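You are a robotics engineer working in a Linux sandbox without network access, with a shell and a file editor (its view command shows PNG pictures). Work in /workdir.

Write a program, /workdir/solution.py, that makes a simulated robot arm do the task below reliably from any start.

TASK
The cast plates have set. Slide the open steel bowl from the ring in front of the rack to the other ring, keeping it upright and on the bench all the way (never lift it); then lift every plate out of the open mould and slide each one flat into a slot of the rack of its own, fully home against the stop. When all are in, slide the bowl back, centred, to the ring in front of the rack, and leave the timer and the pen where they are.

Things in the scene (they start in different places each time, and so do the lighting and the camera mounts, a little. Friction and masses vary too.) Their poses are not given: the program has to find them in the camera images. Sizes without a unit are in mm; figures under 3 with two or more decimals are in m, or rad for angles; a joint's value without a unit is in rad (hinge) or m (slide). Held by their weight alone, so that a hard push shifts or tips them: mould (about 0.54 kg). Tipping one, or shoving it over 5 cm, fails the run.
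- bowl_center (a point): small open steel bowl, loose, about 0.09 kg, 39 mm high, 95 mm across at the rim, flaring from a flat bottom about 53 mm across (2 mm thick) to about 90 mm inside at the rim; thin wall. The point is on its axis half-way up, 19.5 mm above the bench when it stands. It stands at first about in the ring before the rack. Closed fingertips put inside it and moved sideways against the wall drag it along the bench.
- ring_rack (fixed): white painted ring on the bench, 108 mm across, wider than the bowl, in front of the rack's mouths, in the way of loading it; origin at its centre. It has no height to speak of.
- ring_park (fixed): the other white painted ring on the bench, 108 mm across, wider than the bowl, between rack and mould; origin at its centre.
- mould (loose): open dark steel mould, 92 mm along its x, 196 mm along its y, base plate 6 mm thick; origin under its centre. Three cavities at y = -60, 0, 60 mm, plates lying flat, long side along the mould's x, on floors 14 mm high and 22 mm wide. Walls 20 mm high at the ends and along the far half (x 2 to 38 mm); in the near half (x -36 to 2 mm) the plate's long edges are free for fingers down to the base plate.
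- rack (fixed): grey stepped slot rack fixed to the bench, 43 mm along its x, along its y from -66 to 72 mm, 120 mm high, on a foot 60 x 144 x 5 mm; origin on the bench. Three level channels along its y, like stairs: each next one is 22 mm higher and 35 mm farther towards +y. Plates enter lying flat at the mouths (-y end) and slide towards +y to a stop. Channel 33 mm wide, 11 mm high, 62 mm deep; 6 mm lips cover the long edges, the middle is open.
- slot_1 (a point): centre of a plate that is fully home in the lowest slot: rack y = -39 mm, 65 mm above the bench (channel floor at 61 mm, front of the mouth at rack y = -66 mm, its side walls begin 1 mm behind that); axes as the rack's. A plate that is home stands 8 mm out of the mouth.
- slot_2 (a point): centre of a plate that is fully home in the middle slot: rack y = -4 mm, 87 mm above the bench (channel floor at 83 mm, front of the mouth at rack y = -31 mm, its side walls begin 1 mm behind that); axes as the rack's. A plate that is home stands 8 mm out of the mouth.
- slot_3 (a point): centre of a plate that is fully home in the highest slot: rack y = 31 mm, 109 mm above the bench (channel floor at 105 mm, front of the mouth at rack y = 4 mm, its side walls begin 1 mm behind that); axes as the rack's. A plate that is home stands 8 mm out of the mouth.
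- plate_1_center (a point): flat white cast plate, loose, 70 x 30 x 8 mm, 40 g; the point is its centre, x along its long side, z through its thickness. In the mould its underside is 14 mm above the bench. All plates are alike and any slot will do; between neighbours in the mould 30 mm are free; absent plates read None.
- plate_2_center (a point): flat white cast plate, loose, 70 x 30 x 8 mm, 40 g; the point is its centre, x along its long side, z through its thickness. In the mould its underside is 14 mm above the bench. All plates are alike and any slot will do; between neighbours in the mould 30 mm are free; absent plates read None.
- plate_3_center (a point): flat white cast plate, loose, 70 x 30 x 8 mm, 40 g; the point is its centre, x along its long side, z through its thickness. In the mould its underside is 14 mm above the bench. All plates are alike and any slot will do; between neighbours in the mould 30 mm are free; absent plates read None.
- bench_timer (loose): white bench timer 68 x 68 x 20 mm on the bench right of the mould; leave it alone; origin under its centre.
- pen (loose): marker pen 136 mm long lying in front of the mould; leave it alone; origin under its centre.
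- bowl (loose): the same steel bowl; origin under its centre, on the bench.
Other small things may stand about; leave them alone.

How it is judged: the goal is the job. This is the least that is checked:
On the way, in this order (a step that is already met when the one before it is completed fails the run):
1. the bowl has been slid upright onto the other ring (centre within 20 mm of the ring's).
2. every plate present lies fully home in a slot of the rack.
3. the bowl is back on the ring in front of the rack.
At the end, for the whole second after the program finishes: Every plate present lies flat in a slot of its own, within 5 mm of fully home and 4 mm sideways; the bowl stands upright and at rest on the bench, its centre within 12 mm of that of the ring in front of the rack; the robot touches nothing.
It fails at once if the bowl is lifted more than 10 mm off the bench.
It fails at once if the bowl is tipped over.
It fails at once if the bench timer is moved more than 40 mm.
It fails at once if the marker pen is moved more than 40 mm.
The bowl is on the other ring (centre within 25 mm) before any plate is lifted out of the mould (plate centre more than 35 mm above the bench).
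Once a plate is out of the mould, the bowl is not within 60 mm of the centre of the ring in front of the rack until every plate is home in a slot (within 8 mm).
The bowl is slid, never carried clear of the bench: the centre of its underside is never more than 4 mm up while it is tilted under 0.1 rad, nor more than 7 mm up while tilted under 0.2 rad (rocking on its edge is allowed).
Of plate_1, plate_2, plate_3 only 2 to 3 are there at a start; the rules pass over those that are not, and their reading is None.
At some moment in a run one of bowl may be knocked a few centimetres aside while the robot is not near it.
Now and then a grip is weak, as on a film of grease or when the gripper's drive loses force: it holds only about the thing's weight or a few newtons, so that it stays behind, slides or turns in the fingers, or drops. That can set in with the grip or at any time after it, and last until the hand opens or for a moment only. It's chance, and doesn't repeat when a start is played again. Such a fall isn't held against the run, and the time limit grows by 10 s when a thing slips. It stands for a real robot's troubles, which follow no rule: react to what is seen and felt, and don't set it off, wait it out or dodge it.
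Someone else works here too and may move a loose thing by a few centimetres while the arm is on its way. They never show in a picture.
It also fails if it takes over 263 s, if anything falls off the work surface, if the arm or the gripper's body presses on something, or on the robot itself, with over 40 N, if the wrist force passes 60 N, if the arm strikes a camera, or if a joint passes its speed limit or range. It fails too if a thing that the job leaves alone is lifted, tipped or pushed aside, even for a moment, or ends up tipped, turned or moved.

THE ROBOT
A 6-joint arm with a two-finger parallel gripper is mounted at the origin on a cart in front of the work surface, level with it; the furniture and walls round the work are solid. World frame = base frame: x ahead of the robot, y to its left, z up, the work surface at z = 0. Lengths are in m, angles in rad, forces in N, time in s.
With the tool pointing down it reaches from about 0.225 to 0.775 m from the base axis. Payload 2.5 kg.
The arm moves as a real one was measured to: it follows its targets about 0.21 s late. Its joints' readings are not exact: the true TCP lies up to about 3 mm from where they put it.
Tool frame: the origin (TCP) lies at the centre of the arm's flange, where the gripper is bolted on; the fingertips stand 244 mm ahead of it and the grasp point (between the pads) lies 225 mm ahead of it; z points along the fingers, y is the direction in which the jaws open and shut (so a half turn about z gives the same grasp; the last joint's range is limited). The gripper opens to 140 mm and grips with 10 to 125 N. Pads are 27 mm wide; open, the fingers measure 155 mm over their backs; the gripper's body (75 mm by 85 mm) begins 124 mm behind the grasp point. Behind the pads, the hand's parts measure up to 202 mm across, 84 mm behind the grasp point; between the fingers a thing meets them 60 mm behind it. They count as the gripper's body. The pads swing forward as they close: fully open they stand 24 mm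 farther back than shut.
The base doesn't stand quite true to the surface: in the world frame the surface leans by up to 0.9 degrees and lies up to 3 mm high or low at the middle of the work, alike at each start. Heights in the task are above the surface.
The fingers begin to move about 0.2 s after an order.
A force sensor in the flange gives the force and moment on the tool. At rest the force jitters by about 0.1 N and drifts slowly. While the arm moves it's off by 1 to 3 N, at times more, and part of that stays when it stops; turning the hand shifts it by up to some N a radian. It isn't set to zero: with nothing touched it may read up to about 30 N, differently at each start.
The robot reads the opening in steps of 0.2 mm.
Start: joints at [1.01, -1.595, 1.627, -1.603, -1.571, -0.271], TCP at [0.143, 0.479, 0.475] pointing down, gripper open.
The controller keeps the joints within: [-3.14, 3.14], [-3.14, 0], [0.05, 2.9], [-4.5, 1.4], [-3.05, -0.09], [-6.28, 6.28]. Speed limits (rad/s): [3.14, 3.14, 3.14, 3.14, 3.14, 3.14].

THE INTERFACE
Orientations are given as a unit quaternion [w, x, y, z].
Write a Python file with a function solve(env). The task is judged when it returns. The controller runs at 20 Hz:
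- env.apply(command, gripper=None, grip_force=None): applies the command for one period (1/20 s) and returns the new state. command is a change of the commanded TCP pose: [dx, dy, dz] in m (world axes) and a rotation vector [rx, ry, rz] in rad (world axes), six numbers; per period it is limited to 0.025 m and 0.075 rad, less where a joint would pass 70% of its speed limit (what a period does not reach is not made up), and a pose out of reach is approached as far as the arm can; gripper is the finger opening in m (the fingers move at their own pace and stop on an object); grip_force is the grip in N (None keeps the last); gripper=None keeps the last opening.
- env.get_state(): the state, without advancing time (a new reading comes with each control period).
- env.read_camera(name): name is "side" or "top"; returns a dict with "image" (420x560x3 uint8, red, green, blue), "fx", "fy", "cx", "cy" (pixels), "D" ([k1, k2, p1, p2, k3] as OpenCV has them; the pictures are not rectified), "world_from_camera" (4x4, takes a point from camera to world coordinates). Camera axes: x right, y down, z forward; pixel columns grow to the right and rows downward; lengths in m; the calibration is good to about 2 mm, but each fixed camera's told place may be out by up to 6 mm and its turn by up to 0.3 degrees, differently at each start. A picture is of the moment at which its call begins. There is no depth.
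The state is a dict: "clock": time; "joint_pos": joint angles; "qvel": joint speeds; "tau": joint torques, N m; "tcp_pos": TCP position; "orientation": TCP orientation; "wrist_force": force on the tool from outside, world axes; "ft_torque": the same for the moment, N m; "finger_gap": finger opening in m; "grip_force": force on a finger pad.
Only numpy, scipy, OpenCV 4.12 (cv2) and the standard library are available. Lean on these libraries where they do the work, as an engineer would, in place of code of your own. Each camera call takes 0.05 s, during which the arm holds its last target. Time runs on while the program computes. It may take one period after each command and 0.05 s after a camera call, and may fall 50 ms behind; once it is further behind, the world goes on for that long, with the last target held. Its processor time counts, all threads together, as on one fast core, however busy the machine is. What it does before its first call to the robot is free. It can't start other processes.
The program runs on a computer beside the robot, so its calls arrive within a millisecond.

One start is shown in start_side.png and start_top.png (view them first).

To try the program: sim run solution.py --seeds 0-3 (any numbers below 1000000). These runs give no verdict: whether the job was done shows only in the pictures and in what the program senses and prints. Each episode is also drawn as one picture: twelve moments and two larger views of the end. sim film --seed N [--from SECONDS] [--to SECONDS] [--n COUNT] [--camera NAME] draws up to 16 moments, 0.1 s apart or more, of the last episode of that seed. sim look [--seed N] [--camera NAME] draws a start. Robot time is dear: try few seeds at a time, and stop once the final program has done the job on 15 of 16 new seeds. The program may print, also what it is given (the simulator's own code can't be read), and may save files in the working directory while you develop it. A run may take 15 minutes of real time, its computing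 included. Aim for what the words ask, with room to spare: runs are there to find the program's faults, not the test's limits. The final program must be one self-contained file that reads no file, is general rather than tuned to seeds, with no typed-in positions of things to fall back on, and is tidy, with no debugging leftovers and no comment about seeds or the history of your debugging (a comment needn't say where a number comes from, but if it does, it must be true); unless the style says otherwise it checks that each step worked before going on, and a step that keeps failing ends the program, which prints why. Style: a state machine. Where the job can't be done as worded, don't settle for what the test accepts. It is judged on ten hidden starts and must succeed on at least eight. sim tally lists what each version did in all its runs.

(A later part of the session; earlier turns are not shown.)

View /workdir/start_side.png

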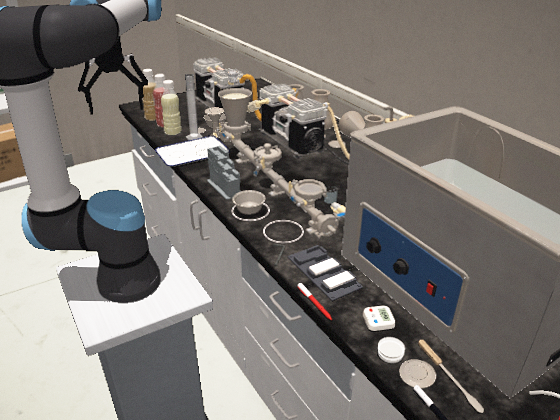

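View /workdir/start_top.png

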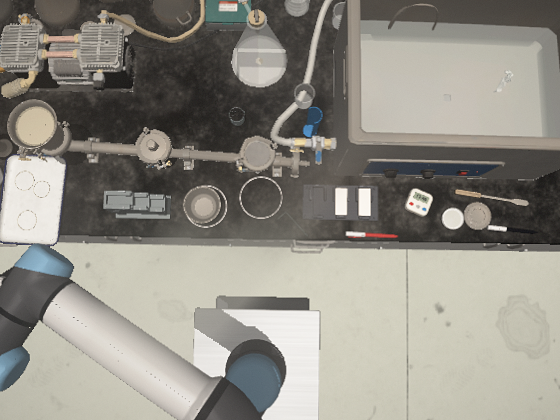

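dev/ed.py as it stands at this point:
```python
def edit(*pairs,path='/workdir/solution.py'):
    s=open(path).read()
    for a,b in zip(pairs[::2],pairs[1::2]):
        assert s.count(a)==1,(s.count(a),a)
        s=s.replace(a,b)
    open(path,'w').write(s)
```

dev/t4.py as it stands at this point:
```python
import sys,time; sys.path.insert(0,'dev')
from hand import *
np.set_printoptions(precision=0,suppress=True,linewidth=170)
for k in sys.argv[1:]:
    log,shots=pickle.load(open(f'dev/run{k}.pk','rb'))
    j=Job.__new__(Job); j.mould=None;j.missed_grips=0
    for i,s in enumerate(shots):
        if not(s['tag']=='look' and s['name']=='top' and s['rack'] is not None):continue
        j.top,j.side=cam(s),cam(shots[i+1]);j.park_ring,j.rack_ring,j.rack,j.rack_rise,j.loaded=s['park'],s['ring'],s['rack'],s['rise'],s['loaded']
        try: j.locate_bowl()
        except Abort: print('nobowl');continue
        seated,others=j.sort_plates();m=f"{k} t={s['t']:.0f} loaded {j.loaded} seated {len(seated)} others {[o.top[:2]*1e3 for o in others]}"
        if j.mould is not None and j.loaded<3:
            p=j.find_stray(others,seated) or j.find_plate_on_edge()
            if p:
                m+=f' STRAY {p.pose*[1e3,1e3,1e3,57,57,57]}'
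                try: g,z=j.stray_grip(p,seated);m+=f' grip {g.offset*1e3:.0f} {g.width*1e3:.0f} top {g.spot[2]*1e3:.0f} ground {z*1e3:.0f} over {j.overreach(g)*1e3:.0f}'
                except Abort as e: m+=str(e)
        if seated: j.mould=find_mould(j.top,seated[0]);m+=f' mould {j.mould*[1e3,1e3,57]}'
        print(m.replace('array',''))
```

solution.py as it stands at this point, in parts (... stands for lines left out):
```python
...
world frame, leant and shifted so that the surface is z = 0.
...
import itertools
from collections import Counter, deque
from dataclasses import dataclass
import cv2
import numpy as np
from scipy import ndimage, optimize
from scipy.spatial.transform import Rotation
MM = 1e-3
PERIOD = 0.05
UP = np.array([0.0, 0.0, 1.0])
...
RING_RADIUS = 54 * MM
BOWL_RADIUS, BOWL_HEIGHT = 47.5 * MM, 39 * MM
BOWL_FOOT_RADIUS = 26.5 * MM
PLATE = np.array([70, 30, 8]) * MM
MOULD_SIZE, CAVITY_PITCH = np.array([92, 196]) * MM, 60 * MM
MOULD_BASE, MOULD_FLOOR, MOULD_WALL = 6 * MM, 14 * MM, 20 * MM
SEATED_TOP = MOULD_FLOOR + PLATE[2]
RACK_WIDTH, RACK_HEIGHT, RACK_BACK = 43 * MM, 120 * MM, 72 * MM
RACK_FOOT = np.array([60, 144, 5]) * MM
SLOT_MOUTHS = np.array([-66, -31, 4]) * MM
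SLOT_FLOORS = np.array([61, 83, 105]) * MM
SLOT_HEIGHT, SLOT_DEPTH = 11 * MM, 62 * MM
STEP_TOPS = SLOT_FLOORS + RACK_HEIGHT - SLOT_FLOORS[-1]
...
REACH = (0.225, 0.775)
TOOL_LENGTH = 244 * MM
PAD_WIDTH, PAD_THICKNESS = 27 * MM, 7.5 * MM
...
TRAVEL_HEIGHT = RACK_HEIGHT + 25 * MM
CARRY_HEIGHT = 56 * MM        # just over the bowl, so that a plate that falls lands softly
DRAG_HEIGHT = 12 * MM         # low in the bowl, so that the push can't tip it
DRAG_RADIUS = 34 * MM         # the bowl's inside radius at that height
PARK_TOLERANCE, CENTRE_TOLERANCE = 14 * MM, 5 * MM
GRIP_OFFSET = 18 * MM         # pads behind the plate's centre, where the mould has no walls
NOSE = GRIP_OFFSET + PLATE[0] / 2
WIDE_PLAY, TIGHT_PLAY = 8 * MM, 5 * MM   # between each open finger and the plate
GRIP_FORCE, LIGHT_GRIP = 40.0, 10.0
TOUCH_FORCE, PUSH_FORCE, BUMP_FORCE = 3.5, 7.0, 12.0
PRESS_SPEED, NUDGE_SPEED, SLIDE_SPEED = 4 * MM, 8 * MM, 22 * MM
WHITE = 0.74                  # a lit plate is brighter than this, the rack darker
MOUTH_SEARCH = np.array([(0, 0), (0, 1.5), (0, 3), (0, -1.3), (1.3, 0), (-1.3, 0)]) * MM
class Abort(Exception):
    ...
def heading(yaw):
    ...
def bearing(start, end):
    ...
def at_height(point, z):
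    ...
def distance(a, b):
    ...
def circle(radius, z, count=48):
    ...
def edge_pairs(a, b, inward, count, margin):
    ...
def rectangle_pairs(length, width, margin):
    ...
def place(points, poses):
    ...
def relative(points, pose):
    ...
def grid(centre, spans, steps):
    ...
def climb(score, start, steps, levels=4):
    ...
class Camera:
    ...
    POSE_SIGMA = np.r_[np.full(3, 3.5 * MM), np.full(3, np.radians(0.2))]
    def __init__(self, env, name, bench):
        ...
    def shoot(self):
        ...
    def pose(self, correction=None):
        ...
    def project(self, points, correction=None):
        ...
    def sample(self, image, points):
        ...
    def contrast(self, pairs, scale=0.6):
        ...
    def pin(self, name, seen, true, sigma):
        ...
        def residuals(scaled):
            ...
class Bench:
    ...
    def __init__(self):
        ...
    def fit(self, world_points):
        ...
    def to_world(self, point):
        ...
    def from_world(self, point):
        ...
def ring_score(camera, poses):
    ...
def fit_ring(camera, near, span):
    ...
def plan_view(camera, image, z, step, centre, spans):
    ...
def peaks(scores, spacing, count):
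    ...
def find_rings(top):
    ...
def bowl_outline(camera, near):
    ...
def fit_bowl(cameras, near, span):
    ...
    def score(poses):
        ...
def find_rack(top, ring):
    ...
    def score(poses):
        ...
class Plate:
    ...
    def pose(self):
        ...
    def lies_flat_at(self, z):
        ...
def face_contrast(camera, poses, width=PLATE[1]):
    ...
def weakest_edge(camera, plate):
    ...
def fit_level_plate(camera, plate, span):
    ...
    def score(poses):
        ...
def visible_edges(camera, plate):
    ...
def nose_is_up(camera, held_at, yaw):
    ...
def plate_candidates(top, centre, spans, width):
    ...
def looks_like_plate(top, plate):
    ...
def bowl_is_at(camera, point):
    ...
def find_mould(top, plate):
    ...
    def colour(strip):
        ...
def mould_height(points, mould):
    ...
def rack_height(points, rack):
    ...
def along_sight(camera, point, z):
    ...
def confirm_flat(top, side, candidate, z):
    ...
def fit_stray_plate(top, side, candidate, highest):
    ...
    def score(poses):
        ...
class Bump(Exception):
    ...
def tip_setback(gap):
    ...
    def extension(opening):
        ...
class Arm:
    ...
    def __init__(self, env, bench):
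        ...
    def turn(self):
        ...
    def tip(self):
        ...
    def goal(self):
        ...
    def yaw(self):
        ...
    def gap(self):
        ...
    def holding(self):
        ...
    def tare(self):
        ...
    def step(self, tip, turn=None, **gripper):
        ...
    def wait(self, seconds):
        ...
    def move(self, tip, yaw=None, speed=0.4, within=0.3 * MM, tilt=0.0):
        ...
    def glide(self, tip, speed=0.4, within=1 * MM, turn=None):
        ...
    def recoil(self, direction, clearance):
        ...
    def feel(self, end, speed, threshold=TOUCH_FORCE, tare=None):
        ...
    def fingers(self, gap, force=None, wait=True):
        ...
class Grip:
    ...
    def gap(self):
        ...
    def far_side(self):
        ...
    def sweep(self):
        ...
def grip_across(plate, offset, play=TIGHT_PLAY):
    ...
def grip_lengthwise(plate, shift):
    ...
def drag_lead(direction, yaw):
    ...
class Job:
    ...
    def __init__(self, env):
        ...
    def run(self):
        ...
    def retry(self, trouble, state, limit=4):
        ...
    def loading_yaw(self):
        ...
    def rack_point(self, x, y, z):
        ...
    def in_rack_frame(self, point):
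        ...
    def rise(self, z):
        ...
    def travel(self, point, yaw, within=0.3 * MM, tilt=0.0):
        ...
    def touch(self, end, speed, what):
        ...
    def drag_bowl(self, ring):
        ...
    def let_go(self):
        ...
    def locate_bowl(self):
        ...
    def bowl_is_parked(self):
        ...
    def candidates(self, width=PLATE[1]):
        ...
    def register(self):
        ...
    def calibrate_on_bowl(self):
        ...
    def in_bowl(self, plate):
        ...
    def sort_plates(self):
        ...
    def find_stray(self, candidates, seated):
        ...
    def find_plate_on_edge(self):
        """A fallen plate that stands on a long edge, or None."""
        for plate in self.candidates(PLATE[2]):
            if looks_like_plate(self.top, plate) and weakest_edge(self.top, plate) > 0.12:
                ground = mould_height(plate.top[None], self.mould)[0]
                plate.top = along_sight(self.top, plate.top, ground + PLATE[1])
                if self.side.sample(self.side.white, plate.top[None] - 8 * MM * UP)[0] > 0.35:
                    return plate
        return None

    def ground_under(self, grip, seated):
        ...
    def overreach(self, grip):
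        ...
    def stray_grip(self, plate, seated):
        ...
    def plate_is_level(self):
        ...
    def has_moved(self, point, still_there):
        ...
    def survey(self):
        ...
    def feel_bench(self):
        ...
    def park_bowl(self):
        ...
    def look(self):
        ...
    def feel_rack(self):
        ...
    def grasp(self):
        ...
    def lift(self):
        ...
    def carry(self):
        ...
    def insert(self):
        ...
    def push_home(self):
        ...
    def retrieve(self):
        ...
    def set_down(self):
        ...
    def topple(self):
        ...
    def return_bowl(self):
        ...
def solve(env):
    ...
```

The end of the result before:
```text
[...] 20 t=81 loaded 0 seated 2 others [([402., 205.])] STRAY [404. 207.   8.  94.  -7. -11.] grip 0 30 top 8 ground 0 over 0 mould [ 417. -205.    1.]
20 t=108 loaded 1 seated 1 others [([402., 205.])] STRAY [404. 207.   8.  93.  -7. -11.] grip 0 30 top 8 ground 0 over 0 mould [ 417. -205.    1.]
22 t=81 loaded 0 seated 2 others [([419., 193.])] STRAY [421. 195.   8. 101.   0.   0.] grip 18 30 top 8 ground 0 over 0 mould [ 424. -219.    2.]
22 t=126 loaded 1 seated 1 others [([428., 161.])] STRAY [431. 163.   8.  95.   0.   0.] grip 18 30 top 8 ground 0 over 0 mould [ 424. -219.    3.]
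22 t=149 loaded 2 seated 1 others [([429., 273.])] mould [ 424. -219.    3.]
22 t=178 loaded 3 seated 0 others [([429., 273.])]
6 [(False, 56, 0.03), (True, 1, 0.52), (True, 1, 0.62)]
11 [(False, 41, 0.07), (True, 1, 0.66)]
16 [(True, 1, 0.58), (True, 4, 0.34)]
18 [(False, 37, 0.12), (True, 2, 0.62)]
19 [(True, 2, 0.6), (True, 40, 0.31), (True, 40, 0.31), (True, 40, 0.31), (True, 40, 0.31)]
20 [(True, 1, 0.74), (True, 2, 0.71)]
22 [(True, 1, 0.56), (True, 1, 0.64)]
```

```bash
cd /workdir; python3 - <<'E'
import sys; sys.path.insert(0,'dev')
from ed import edit
edit('''            if looks_like_plate(self.top, plate) and weakest_edge(self.top, plate) > 0.12:
''','''            on_rack = any(rack_height(along_sight(self.top, plate.top, z)[None], self.rack)[0] >= z for z in STEP_TOPS)
            if not on_rack and looks_like_plate(self.top, plate) and weakest_edge(self.top, plate) > 0.12:
''')
E
python3 dev/t4.py 10 16 | grep STRAY | cut -c1-120
(cat solution.py dev/wrap.py dev/inject.py; echo "MIX=0;MAXN=2;PLAN=[('y',-.125,.031,5),('i',-.004,.031,5)]") > dev/d1.py;  sim run dev/d1.py --seeds 13,11,7; sed -n '/^class Job/,$p' solution.py
```

```text
16 t=76 loaded 0 seated 1 others [([454., -84.])] STRAY [457. -84.   8.  -1.   0.   0.] grip 18 30 top 8 ground 0 over 0
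16 t=122 loaded 1 seated 0 others [] STRAY [369. 255.  30. -40.   0.   0.] grip 18 8 top 30 ground 0 over 0
16 t=131 loaded 1 seated 0 others [] STRAY [369. 255.  30. -40.   0.   0.] grip 18 8 top 30 ground 0 over 0
16 t=140 loaded 1 seated 0 others [] STRAY [369. 255.  30. -40.   0.   0.] grip 18 8 top 30 ground 0 over 0
seed 13: ran (164.36 s, 3.36 s of it while the program computed)
  peaks (forces smoothed over 0.04 s; joint_speed as a share of its limit): {'wrist_N': 14.14, 'joint_speed': 0.42}; upsets: ['bowl knocked at 63.2 s']
  printed:
    [0 survey] [0 feel_bench] [12 park_bowl] [23 look] pin ('bowl', array([-2.83,  0.24,  0.  ])) | [26 feel_rack] pin ('rack', array([-1.67, -0.97,  0.  ])) | [46 look] [49 grasp] feel [ 419.24 -164.73    4.49] | [58 lift] [59 carry] 
    INJECT ('y', -0.125, 0.031, 5) [ 419.12 -130.85   55.99]
    62.9 s: the plate was dropped
    [63 look] 65.2 s: the bowl is off the other ring
    [65 park_bowl] [74 look] find_stray [448.81 -86.15   8.   -10.8    0.     0.  ] | stray_grip (0, 30, 0, 0) | [77 retrieve] [85 set_down] [93 look] find_stray [416.86 190.53   8.    89.09   0.     0.  ] | stray_grip (18, 30, 0, 0) | [96 grasp] feel [416.66 172.53  -0.92] | [103 lift] [104 carry] [105 insert] [111 push_home] feel [  0.11 -87.36  60.  ] | [116 look] [118 grasp] feel [ 414.55 -224.4     4.43] | [128 lift] [129 carry] [133 insert] 
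    INJECT ('i', -0.004, 0.031, 5) [417.81 240.93  81.49]
    137.3 s: the plate was dropped
    [137 look] find_stray [366.35 174.74   8.    59.09   0.     0.  ] | stray_grip (18, 30, 0, 0) | [140 grasp] feel [357.18 159.3   -1.09] | [147 lift] [148 carry] [150 insert] [156 push_home] feel [  0.17 -52.33  82.04] | [161 look] done 162.675
    lean [ 0.75 -0.15  0.  ] [0.   0.   0.64] top [-0.3   0.01 -0.25 -0.08  0.37  0.44] side [ 0.49  0.52  0.16 -0.33 -0.51 -0.16]
    saved 23
seed 11: ran (158.72 s, 3.88 s of it while the program computed)
  peaks (forces smoothed over 0.04 s; joint_speed as a share of its limit): {'wrist_N': 17.82, 'joint_speed': 0.44}; upsets: ['bowl knocked at 28.3 s']
  printed:
    [0 survey] [0 feel_bench] [12 park_bowl] [22 look] pin ('bowl', array([7.94, 2.14, 0.  ])) | [25 feel_rack] pin ('rack', array([1.29, 0.54, 0.13])) | [46 look] 48.0 s: the bowl is off the other ring
    [48 park_bowl] [56 look] [59 grasp] feel [ 398.66 -145.49    4.47] | [68 lift] [70 carry] 
    INJECT ('y', -0.125, 0.031, 5) [ 399.16 -114.16   55.93]
    72.9 s: the plate was dropped
    [73 look] find_stray [422.1  -87.04   8.     3.07   0.     0.  ] | stray_grip (0, 70, 0, 0) | [75 retrieve] feel [422.14 -87.13  -2.13] | [84 set_down] [92 look] find_stray [400.51 168.81   8.    88.87   0.     0.  ] | stray_grip (18, 30, 0, 0) | [94 grasp] feel [400.32 150.74  -0.86] | [101 lift] [102 carry] [104 insert] [110 push_home] feel [  0.16 -87.41  60.12] | [114 look] [117 grasp] feel [ 399.25 -205.38    4.43] | [126 lift] [128 carry] [131 insert] 
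    INJECT ('i', -0.004, 0.031, 5) [405.93 221.59  81.58]
    135.7 s: the plate was dropped
    [136 look] 137.9 s: a plate is lost, unless it is in the slot
    [138 push_home] 145.3 s: the plate was not felt at home
    [145 look] 147.4 s: a plate is lost, unless it is in the slot
    [147 push_home] 154.8 s: the plate was not felt at home
    [155 look] 156.9 s: a plate is lost, unless it is in the slot
    stopped a plate is lost, unless it is in the slot (3 times)
    lean [ 0.73 -0.22  0.  ] [0.   0.   0.06] top [ 0.77  0.21  0.25  0.35 -1.03 -0.29] side [-0.19  0.84 -0.8  -0.56  0.58 -0.67]
    saved 25
seed 7: ran (159.72 s, 3.12 s of it while the program computed)
  peaks (forces smoothed over 0.04 s; joint_speed as a share of its limit): {'wrist_N': 18.57, 'joint_speed': 0.45}; upsets: ['bowl knocked at 12.8 s']
  printed:
    [0 survey] [0 feel_bench] [12 park_bowl] 15.2 s: the bowl was moved
    [15 look] 17.5 s: the bowl is off the other ring
    [18 park_bowl] [29 look] pin ('bowl', array([-1.23,  1.34,  0.  ])) | [32 feel_rack] pin ('rack', array([ 0.87, -0.26,  0.02])) | [52 look] [54 grasp] feel [ 403.9  -159.37    4.45] | [64 lift] [65 carry] 
    INJECT ('y', -0.125, 0.031, 5) [ 405.24 -124.59   55.97]
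    68.5 s: the plate was dropped
    [68 look] find_stray [427.19 -64.56   8.     6.93   0.     0.  ] | stray_grip (0, 70, 0, 0) | [71 retrieve] feel [427.24 -64.59  -2.09] | [80 set_down] [88 look] find_stray [414.06 190.41   8.    90.71   0.     0.  ] | stray_grip (18, 30, 0, 0) | [91 grasp] feel [414.33 172.4   -0.9 ] | [98 lift] [99 carry] [100 insert] [106 push_home] feel [  0.14 -87.43  60.07] | [111 look] [113 grasp] feel [ 413.04 -278.66    4.46] | [123 lift] [124 carry] [128 insert] 
    INJECT ('i', -0.004, 0.031, 5) [414.39 243.62  81.54]
    133.1 s: the plate was dropped
    [133 look] find_stray [405.72 199.75   8.    75.22   0.     0.  ] | stray_grip (18, 30, 0, 0) | [135 grasp] feel [401.16 182.35  -0.92] | [142 lift] [143 carry] [145 insert] [151 push_home] feel [  0.09 -52.36  82.02] | [156 look] done 158.0333
    lean [ 0.75 -0.24  0.  ] [-0.   -0.   -0.02] top [-0.06  0.12 -0.08  0.2   0.16 -0.2 ] side [ 0.68 -0.02  0.17 -0.55 -0.56 -0.27]
    saved 24
seed 7 drawn, picture: /workdir/pics/film_35_7.png
seed 11 drawn, picture: /workdir/pics/film_35_11.png
seed 13 drawn, picture: /workdir/pics/film_35_13.png
3 run
class Job:
    """The state machine: each state is a method that returns the next state.

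    survey > feel_bench > park_bowl > look > feel_rack > look, then for each plate
    grasp > lift > carry > insert > push_home > look, and at last return_bowl > look.
    A fallen or badly held plate goes by retrieve, set_down and topple back to look.
    """

    def __init__(self, env):
        self.bench = Bench()
        self.arm = Arm(env, self.bench)
        self.top, self.side = (Camera(env, name, self.bench) for name in ("top", "side"))
        self.lookout, self.lookout_yaw = self.arm.tip, self.arm.yaw
        self.failures = Counter()
        self.park_ring = self.rack_ring = self.bowl = None
        self.bowl_trace = None      # where the fingers left the bowl, and where the side camera saw it
        self.rack = None            # x, y, yaw
        self.rack_rise = 0.0        # its felt height less its nominal one
        self.bench_felt = self.rack_felt = False
        self.plate_count = self.loaded = 0
        self.mould = None           # x, y, yaw
        self.plate = self.grip = None
        self.ground = 0.0           # height of what lies under the fingers at a fallen plate
        self.doubted = None         # where the side camera last missed a thing
        self.missed_grips = 0       # since a plate was last got hold of
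        self.overlap = 0.0          # how far the fingertips reach below the held plate

    def run(self):
        state = self.survey
        while state:
            try:
                state = state()
            except Bump:
                self.arm.wait(0.5)
                state = self.retry(f"unexpected contact in {state.__name__}",
                                   self.set_down if self.arm.holding else self.look)

    def retry(self, trouble, state, limit=4):
        """Report a failed step and go on to `state`, unless it keeps failing."""
        self.failures[trouble] += 1
        print(f"{self.arm.state['clock']:.1f} s: {trouble}")
        if self.failures[trouble] > limit:
            raise Abort(f"{trouble} ({self.failures[trouble]} times)")
        return state

    # ---- moving about

    @property
    def loading_yaw(self):
        return self.rack[2] + np.pi / 2

    def rack_point(self, x, y, z):
        return place(np.array([[x, y, z + self.rack_rise]]), self.rack)[0, 0]

    def in_rack_frame(self, point):
        return at_height(relative(point[None], self.rack)[:, 0], point[2])

    def rise(self, z):
        if self.arm.goal[2] < z:
            self.arm.glide(at_height(self.arm.goal, z), within=12 * MM)

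    def travel(self, point, yaw, within=0.3 * MM, tilt=0.0):
        """Go up, across above the rack's height, and down to a point."""
        self.rise(TRAVEL_HEIGHT)
        self.arm.move(at_height(point, max(point[2], TRAVEL_HEIGHT)), yaw, within=8 * MM, tilt=tilt)
        self.arm.move(point, yaw, within=within, tilt=tilt)

    def touch(self, end, speed, what):
        contact = self.arm.feel(end, speed)
        if contact is None:
            raise Abort(f"{what} is not where the cameras put it")
        return contact

    def drag_bowl(self, ring):
        """Slide the bowl to a ring with shut fingertips; returns where they left it.

        Returns None, without going in, if the bowl is no longer where it was seen.
        """
        arm, bowl = self.arm, self.bowl
        yaw = bearing(self.park_ring, self.rack_ring) - np.pi / 2
        lead = drag_lead(heading(bearing(bowl, ring)), yaw)
        tilt = 0.22 if bowl[0] > self.park_ring[0] + 18 * MM else 0.0   # clear of the pipes behind the rings
        above = BOWL_HEIGHT + 35 * MM
        arm.fingers(0, wait=False)
        self.travel(at_height(bowl, above), yaw, within=2 * MM, tilt=tilt)
        if self.has_moved(bowl, lambda: bowl_is_at(self.side, bowl)):
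            return None
        arm.move(at_height(bowl, DRAG_HEIGHT), yaw, speed=0.1, within=1 * MM, tilt=tilt)
        arm.move(at_height(bowl + lead, DRAG_HEIGHT), yaw, speed=0.05, within=4 * MM, tilt=tilt)
        arm.move(at_height(ring + lead, DRAG_HEIGHT), yaw, speed=0.07)
        left_at = at_height(arm.tip - lead, 0)
        arm.move(at_height(ring, DRAG_HEIGHT + 4 * MM), within=4 * MM)
        arm.move(at_height(ring, above), within=4 * MM)
        return left_at

    def let_go(self):
        self.arm.fingers(self.grip.width + 2 * WIDE_PLAY)

    # ---- seeing

    def locate_bowl(self):
        fits = [fit_bowl([self.top, self.side], ring, 81 * MM) for ring in (self.park_ring, self.rack_ring)]
        bowl, score = max(fits, key=lambda fit: fit[1])
        if score < 0.3:
            raise Abort("no upright bowl can be seen")
        self.bowl = fit_bowl([self.top], bowl, 3 * MM)[0]

    def bowl_is_parked(self):
        self.top.shoot()
        self.side.shoot()
        bowl, _ = fit_bowl([self.top, self.side], self.park_ring, 60 * MM)
        return distance(bowl, self.park_ring) < PARK_TOLERANCE + 4 * MM

    def candidates(self, width=PLATE[1]):
        """Plate-like things on the strip of bench that the rings lie on."""
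        plates = plate_candidates(self.top, self.park_ring, (0.14, 0.42), width)
        return [plate for plate in plates if abs(plate.top[0] - self.park_ring[0]) < 0.1]

    def register(self):
        """Measure the rings again, and bring the side camera into line with the top one."""
        self.park_ring, self.rack_ring = (fit_ring(self.top, ring, 20 * MM)[0]
                                          for ring in (self.park_ring, self.rack_ring))
        self.side.landmarks.clear()
        for name, ring in (("park ring", self.park_ring), ("rack ring", self.rack_ring)):
            self.side.pin(name, fit_ring(self.side, ring, 36 * MM)[0], ring, 0.7 * MM)
        for index, plate in enumerate(self.candidates()):
            if weakest_edge(self.top, plate) > 0.25:
                seen, score = fit_level_plate(self.side, plate, 12 * MM)
                if score > 0.2:
                    self.side.pin(f"plate {index}", seen.top, plate.top, 0.7 * MM)

    def calibrate_on_bowl(self):
        """Correct the top camera by where the fingers left the bowl, allowing for a knock since."""
        (left_at, seen_then), self.bowl_trace = self.bowl_trace, None
        knock = fit_bowl([self.side], self.bowl, 12 * MM)[0] - seen_then
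        seen = self.bowl - knock if np.linalg.norm(knock) > 5 * MM else self.bowl
        if distance(seen, left_at) < 20 * MM:
            self.top.pin("bowl", seen, left_at, 1 * MM)
            self.register()
            self.locate_bowl()

    def in_bowl(self, plate):
        return distance(plate.top, self.bowl) < BOWL_FOOT_RADIUS + 5 * MM

    def sort_plates(self):
        """The plates seated in the mould, and the other things that look like plates."""
        seated, others = [], []
        for candidate in self.candidates():
            plate = confirm_flat(self.top, self.side, candidate, SEATED_TOP)
            square = plate and (self.mould is None or abs(plate.yaw - self.mould[2]) < np.radians(12))
            if square and distance(plate.top, self.bowl) > BOWL_RADIUS:
                seated.append(plate)
            elif looks_like_plate(self.top, candidate):
                others.append(candidate)
        return sorted(seated, key=lambda plate: distance(plate.top, self.park_ring)), others

    def find_stray(self, candidates, seated):
        """The likeliest fallen plate among the candidates, or None."""
        fits = []
        for candidate in candidates:
            if self.in_bowl(candidate):   # the side camera can't see in, but a plate rests there at much the same height
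                return Plate(along_sight(self.top, candidate.top, 28 * MM), candidate.yaw)
            flat = confirm_flat(self.top, self.side, candidate, PLATE[2])
            if flat:
                return flat
            near_rack = distance(candidate.top, self.rack) < RACK_FOOT[1]
            plate, score = fit_stray_plate(self.top, self.side, candidate,
                                           RACK_HEIGHT + 15 * MM if near_rack else BOWL_HEIGHT + 12 * MM)
            plate.top[2] = max(plate.top[2], mould_height(plate.top + circle(10 * MM, 0), self.mould).max() + PLATE[2])
            x, y, z = self.in_rack_frame(plate.top)
            in_slot = (abs(x) < 10 * MM and y > SLOT_MOUTHS[0] - 20 * MM
                       and SLOT_FLOORS[0] < z < STEP_TOPS[self.loaded] + 2 * MM)
            clear_of_rack = y < RACK_BACK and not in_slot and z > rack_height(plate.top[None], self.rack)[0]
            if clear_of_rack and all(distance(plate.top, other.top) > 10 * MM for other in seated):
                fits.append((plate, score))
        return max(fits, key=lambda fit: fit[1], default=(None, 0))[0]

    def find_plate_on_edge(self):
        """A fallen plate that stands on a long edge, or None."""
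        for plate in self.candidates(PLATE[2]):
            on_rack = any(rack_height(along_sight(self.top, plate.top, z)[None], self.rack)[0] >= z for z in STEP_TOPS)
            if not on_rack and looks_like_plate(self.top, plate) and weakest_edge(self.top, plate) > 0.12:
                ground = mould_height(plate.top[None], self.mould)[0]
                plate.top = along_sight(self.top, plate.top, ground + PLATE[1])
                if self.side.sample(self.side.white, plate.top[None] - 8 * MM * UP)[0] > 0.35:
                    return plate
        return None

    def ground_under(self, grip, seated):
        """Height of the highest known thing in the fingers' way."""
< truncated lines 244-301 >
...ing, 45 * MM)[1])
        return self.feel_bench

    def feel_bench(self):
        """Touch three spots in the empty ring to learn the bench's height and lean.

        The spots keep away from the ring's far side, where there is no room for the hand.
        """
        arm = self.arm
        arm.fingers(0, wait=False)
        spots = self.park_ring + np.array([[8, 12, 0], [8, -42, 0], [-36, -10, 0]]) * MM
        start = 10 * MM
        self.travel(at_height(spots[0], start), 0.0)
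        contacts = []
        for spot in spots:
            arm.move(at_height(spot, start), within=0.2 * MM)
            contacts.append(self.touch(at_height(spot, -12 * MM), PRESS_SPEED, "the bench"))
            start = contacts[-1][2] + 3 * MM
            arm.move(at_height(spot, start), within=1 * MM)
        self.bench.fit(np.array(contacts))
        if self.bench.lean.magnitude() > np.radians(2):
            raise Abort("the touches in the empty ring don't fit a level bench")
        self.bench_felt = True
        self.register()
        self.locate_bowl()
        return self.park_bowl

    def park_bowl(self):
        """Slide the bowl to the other ring; a long slide centres it behind the fingers."""
        long_way = distance(self.bowl, self.park_ring) > 70 * MM
        left_at = self.drag_bowl(self.park_ring)
        if left_at is None:
            return self.retry("the bowl was moved", self.look)
        if long_way and not self.rack_felt:
            self.side.shoot()
            self.bowl_trace = left_at, fit_bowl([self.side], left_at, 30 * MM)[0]
        return self.look

    def look(self):
        """Stand clear, look at everything, and choose what to do next."""
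        self.rise(TRAVEL_HEIGHT)
        self.arm.move(self.lookout, self.lookout_yaw, within=30 * MM)
        self.top.shoot()
        self.side.shoot()
        if not self.bench_felt:
            return self.feel_bench
        self.locate_bowl()
        if self.bowl_trace:
            self.calibrate_on_bowl()
        seated, others = self.sort_plates()
        self.plate_count = min(max(self.plate_count, self.loaded + len(seated)), len(SLOT_FLOORS))
        if self.loaded and self.loaded == self.plate_count:
            return self.return_bowl

        parked = distance(self.bowl, self.park_ring) < PARK_TOLERANCE
        if self.mould is not None and self.loaded + len(seated) < self.plate_count:
            self.plate = self.find_stray(others, seated) or self.find_plate_on_edge()
            if self.plate:
                self.grip, self.ground = self.stray_grip(self.plate, seated)
                ready = (self.plate.lies_flat_at(PLATE[2]) and self.ground == 0
                         and self.grip.offset == GRIP_OFFSET and not self.overreach(self.grip))
                return self.grasp if ready else self.retrieve
            if parked:
                return self.retry("a plate is lost, unless it is in the slot", self.push_home, limit=2)
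        if not parked:
            return self.retry("the bowl is off the other ring", self.park_bowl)
        if not self.rack_felt:
            return self.feel_rack
        if not seated:
            return self.retry("no plate can be seen in the mould", self.look, limit=2)
        self.plate = seated[self.missed_grips % len(seated)]
        if self.missed_grips >= 2:
            self.grip, self.ground = self.stray_grip(self.plate, [p for p in seated if p is not self.plate])
            return self.retrieve
        self.mould = find_mould(self.top, self.plate)
        self.grip = grip_across(self.plate, GRIP_OFFSET, WIDE_PLAY)
        return self.grasp

    def feel_rack(self):
        """Touch the rack's flanks, front and lowest floor, with the hand turned as for loading."""
        arm = self.arm
        self.rack, score = find_rack(self.top, self.rack_ring)
        if score < 0.5:
            raise Abort("the rack can't be seen")
        seen = self.rack_point(0, 0, SLOT_FLOORS[1])

        play = 12 * MM
        stations = SLOT_MOUTHS[[2, 0]] + [35 * MM, 16 * MM]
        arm.fingers(RACK_WIDTH + 2 * play, wait=False)
        self.travel(self.rack_point(0, stations[0], RACK_HEIGHT + 6 * MM), self.loading_yaw, within=2 * MM)
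        if arm.feel(self.rack_point(0, stations[0], RACK_HEIGHT - 6 * MM), NUDGE_SPEED) is not None:
            raise Abort("the fingers don't fit round the rack")
        middles = []
        for y, z in zip(stations, SLOT_FLOORS[[2, 0]]):
            flanks = []
            for sign in (1, -1):
                expected = middles[0] if middles else flanks[0] - play if flanks else None
                start = 0 if expected is None else expected + sign * (play - 5 * MM)
                arm.move(self.rack_point(start, y, z), speed=0.2)
                contact = self.touch(self.rack_point(start + sign * 2 * play, y, z), NUDGE_SPEED, "the rack")
                flanks.append(self.in_rack_frame(contact)[0])
            if abs(np.ptp(flanks) - 2 * play) > 3 * MM:
                return self.retry("the rack felt the wrong width", self.look, limit=1)
            middles.append(np.mean(flanks))
            arm.move(self.rack_point(middles[-1], y, z), within=3 * MM)
        slope, shift = np.polyfit(stations, middles, 1)
        self.rack = np.r_[self.rack_point(shift, 0, 0)[:2], self.rack[2] - slope]

        front, below_mouth = SLOT_MOUTHS[0] - PAD_WIDTH / 2, SLOT_FLOORS[0] - 8 * MM
        arm.move(self.rack_point(0, front - 12 * MM, below_mouth), self.loading_yaw, within=2 * MM)
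        arm.fingers(0)
        contact = self.touch(self.rack_point(0, front + 15 * MM, below_mouth), NUDGE_SPEED, "the rack's front")
        self.rack[:2] = self.rack_point(0, self.in_rack_frame(contact)[1] - front, 0)[:2]

        inside = SLOT_MOUTHS[0] + 8 * MM
        arm.move(self.rack_point(0, front - 4 * MM, SLOT_FLOORS[0] + 5 * MM), within=1 * MM)
        arm.move(self.rack_point(0, inside, SLOT_FLOORS[0] + 4 * MM), speed=0.05)
        contact = self.touch(self.rack_point(0, inside, SLOT_FLOORS[0] - 6 * MM), PRESS_SPEED, "the slot's floor")
        self.rack_rise, self.rack_felt = contact[2] - SLOT_FLOORS[0], True

        self.top.pin("rack", seen, self.rack_point(0, 0, SLOT_FLOORS[1]), 1.5 * MM)
        self.register()
        return self.look

    def grasp(self):
        """Take a flat plate by its near end, at a height felt from what lies under the fingers."""
        arm, plate, grip = self.arm, self.plate, self.grip
        seated = plate.lies_flat_at(SEATED_TOP)
        ground, self.overlap = (MOULD_BASE, 3 * MM) if seated else (0.0, -0.8 * MM)
        arm.fingers(grip.gap, wait=False)
        self.travel(grip.spot + 45 * MM * UP, grip.yaw, within=2 * MM)
        if self.has_moved(plate.top, lambda: visible_edges(self.side, plate) >= 3):
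            return self.retry("the plate was moved", self.look)

        arm.move(grip.spot + 4 * MM * UP)
        contact = arm.feel(at_height(grip.spot, ground + 2 * MM), NUDGE_SPEED)
        if contact is None:
            contact = arm.feel(at_height(grip.spot, ground - 5 * MM), PRESS_SPEED)
        felt_ground = None if contact is None else contact[2] + tip_setback(grip.gap)
        if felt_ground is None or abs(felt_ground - ground) > 3 * MM:
            self.missed_grips += 1
            return self.retry("the fingers did not get down beside the plate", self.look)
        underside = felt_ground + plate.top[2] - PLATE[2] - ground
        arm.move(at_height(grip.spot, underside - self.overlap))
        return self.lift

    def lift(self):
        """Close the fingers, and see that the plate comes up level before going far."""
        arm, seated = self.arm, self.plate.lies_flat_at(SEATED_TOP)
        arm.fingers(0, GRIP_FORCE)
        if abs(arm.gap - PLATE[1]) > 5 * MM:
            self.let_go()
            self.missed_grips += 1
            return self.retry("the fingers did not close on the plate", self.look)
        if arm.state["grip_force"] < GRIP_FORCE / 2:
            self.let_go()
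            return self.retry("the grip is weak", self.lift)
        if seated and not self.bowl_is_parked():
            self.let_go()
            return self.retry("the bowl was moved", self.look)
        start = arm.goal
        arm.move(start + 10 * MM * UP, speed=0.04)
        if not arm.holding or (seated and not self.plate_is_level()):   # elsewhere a finger may hide it
            if arm.holding:
                arm.feel(start + 1 * MM * UP, NUDGE_SPEED)
            self.let_go()
            return self.retry("the plate slipped as it was lifted", self.look)
        self.missed_grips = 0
        return self.carry

    def carry(self):
        """Bring the plate over the bowl to the free ring, and show it to the side camera."""
        arm = self.arm
        arm.move(at_height(arm.goal, CARRY_HEIGHT), within=4 * MM)
        if arm.holding:
            yaw = bearing(self.side.pose()[1], self.rack_ring)
            arm.move(at_height(self.rack_ring, CARRY_HEIGHT), yaw, speed=0.22, within=0.5 * MM)
        if not arm.holding:
            return self.retry("the plate was dropped", self.look)
        if arm.state["grip_force"] < GRIP_FORCE / 2 or not self.plate_is_level():
            return self.retry("the plate is not held firmly and level", self.set_down)
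        return self.insert

    def insert(self):
        """Put the plate into the next slot as far as the fingers allow, and let go."""
        arm, mouth = self.arm, SLOT_MOUTHS[self.loaded]
        z = SLOT_FLOORS[self.loaded] + (SLOT_HEIGHT - PLATE[2]) / 2 - self.overlap
        arm.move(at_height(self.rack_ring, z + self.rack_rise), self.loading_yaw, within=3 * MM)
        for dx, dz in MOUTH_SEARCH:
            arm.move(self.rack_point(dx, mouth - NOSE - 6 * MM, z + dz), speed=0.1)
            tare = arm.tare()
            blocked = arm.feel(self.rack_point(dx, mouth - NOSE + 7 * MM, z + dz), NUDGE_SPEED, tare=tare)
            if blocked is None and arm.holding:
                end = self.rack_point(dx, mouth - PAD_WIDTH / 2 - 1.5 * MM, z + dz)
                blocked = arm.feel(end, SLIDE_SPEED, PUSH_FORCE, tare)
            if not arm.holding:
                arm.move(self.rack_point(dx, mouth - NOSE - 6 * MM, z + dz), within=3 * MM)
                return self.retry("the plate was dropped", self.look)
            if blocked is None:
                self.let_go()
                return self.push_home
        return self.retry("the plate would not enter the slot", self.set_down, limit=2)

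    def push_home(self):
        """Push the plate's end with shut fingertips until it is felt to stop where home is."""
        arm = self.arm
        z = SLOT_FLOORS[self.loaded] - 1 * MM
        home = SLOT_MOUTHS[self.loaded] + SLOT_DEPTH - PLATE[0] - PAD_WIDTH / 2
        behind = self.rack_point(0, home - 44 * MM, z)
        if distance(arm.goal, behind) > PLATE[0]:
            self.travel(behind, self.loading_yaw)
        arm.move(behind, within=2 * MM)
        arm.fingers(0)
        if arm.holding:
            return self.retry("the plate sticks too far out of the slot", self.set_down, limit=2)
        tare = arm.tare()
        contact = arm.feel(self.rack_point(0, home - 4 * MM, z), SLIDE_SPEED, PUSH_FORCE, tare)
        force = PUSH_FORCE if contact is None else 2 * PUSH_FORCE
        contact = arm.feel(self.rack_point(0, home + 4 * MM, z), NUDGE_SPEED, force, tare)
        arm.move(arm.goal - 6 * MM * heading(self.loading_yaw), within=2 * MM)
        if contact is None or abs(self.in_rack_frame(contact)[1] - home) > 2 * MM:
            return self.retry("the plate was not felt at home", self.look)
        self.loaded += 1
        return self.look

    def retrieve(self):
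        """Pick up a plate that lies askew or crowded, in whatever grip there is room for."""
        arm, plate, grip = self.arm, self.plate, self.grip
        arm.fingers(grip.gap, wait=False)
        self.travel(at_height(grip.spot, max(grip.spot[2], self.ground) + 10 * MM), grip.yaw,
                    tilt=self.overreach(grip) / 0.1)
        lowest = max(grip.spot[2] - 15 * MM, self.ground + 0.8 * MM - tip_setback(grip.width))
        if arm.feel(at_height(grip.spot, lowest), NUDGE_SPEED) is not None:
            arm.glide(arm.goal + (tip_setback(grip.gap) - tip_setback(grip.width) - 0.7 * MM) * UP, 0.01)
        arm.fingers(0, GRIP_FORCE / 2)
        if arm.holding and arm.gap < grip.width + 3 * MM:
            if not self.in_bowl(plate) and distance(plate.top, self.bowl) < BOWL_RADIUS + PLATE[0] / 2:
                out_from_under_rim = 15 * MM * heading(bearing(self.bowl, plate.top))
                arm.glide(arm.goal + out_from_under_rim + 7 * MM * UP, 0.04)
            arm.glide(arm.goal + 20 * MM * UP, 0.05)
            if arm.holding:
                self.missed_grips = 0
                return self.set_down
        arm.fingers(grip.gap)
        self.missed_grips += 1
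        return self.retry("the fallen plate was missed", self.look)

    def set_down(self):
        """Lay the held plate flat in the free ring, drawing back so that a hanging end trails."""
        arm, forward = self.arm, heading(self.loading_yaw)
        end = self.rack_ring + (15 * MM - self.grip.offset) * forward
        start = at_height(end + 20 * MM * forward, CARRY_HEIGHT)
        if self.in_rack_frame(arm.goal)[1] > SLOT_MOUTHS[0] - NOSE - 15 * MM and arm.goal[2] > CARRY_HEIGHT:
            arm.glide(arm.goal - NOSE * forward, 0.08)
        if distance(arm.goal, start) > RING_RADIUS:
            self.rise(CARRY_HEIGHT + 15 * MM)
        arm.move(at_height(start, max(arm.goal[2], CARRY_HEIGHT)), speed=0.25, within=10 * MM)
        arm.move(start, self.loading_yaw - (np.pi / 2 if self.grip.width == PLATE[0] else 0))
        arm.fingers(0, LIGHT_GRIP, wait=False)
        arm.feel(at_height(end, 4 * MM), SLIDE_SPEED, PUSH_FORCE)
        if self.grip.width == PLATE[2]:
            return self.topple
        self.let_go()
        return self.look

    def topple(self):
        """Knock over the plate that has been set down on edge, with one open finger."""
        arm, gap = self.arm, 2 * PLATE[1]
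        arm.fingers(gap)
        arm.glide(at_height(arm.goal, PLATE[1] - 7 * MM))
        arm.glide(arm.goal + (gap / 2 + 10 * MM) * heading(self.rack[2]), 0.06)
        return self.look

    def return_bowl(self):
        """Slide the bowl back; the job ends when it is seen centred."""
        if distance(self.bowl, self.rack_ring) < CENTRE_TOLERANCE:
            return None
        if distance(self.bowl, self.rack_ring) < RING_RADIUS:
            self.retry("the bowl is not centred", None)
        if self.drag_bowl(self.rack_ring) is None:
            return self.retry("the bowl was moved", self.look)
        return self.look


def solve(env):
    try:
        job = Job(env)
        job.run()
        print(f"done: {job.loaded} plates are home and the bowl is back")
    except Abort as reason:
        print(f"stopped: {reason}")
```

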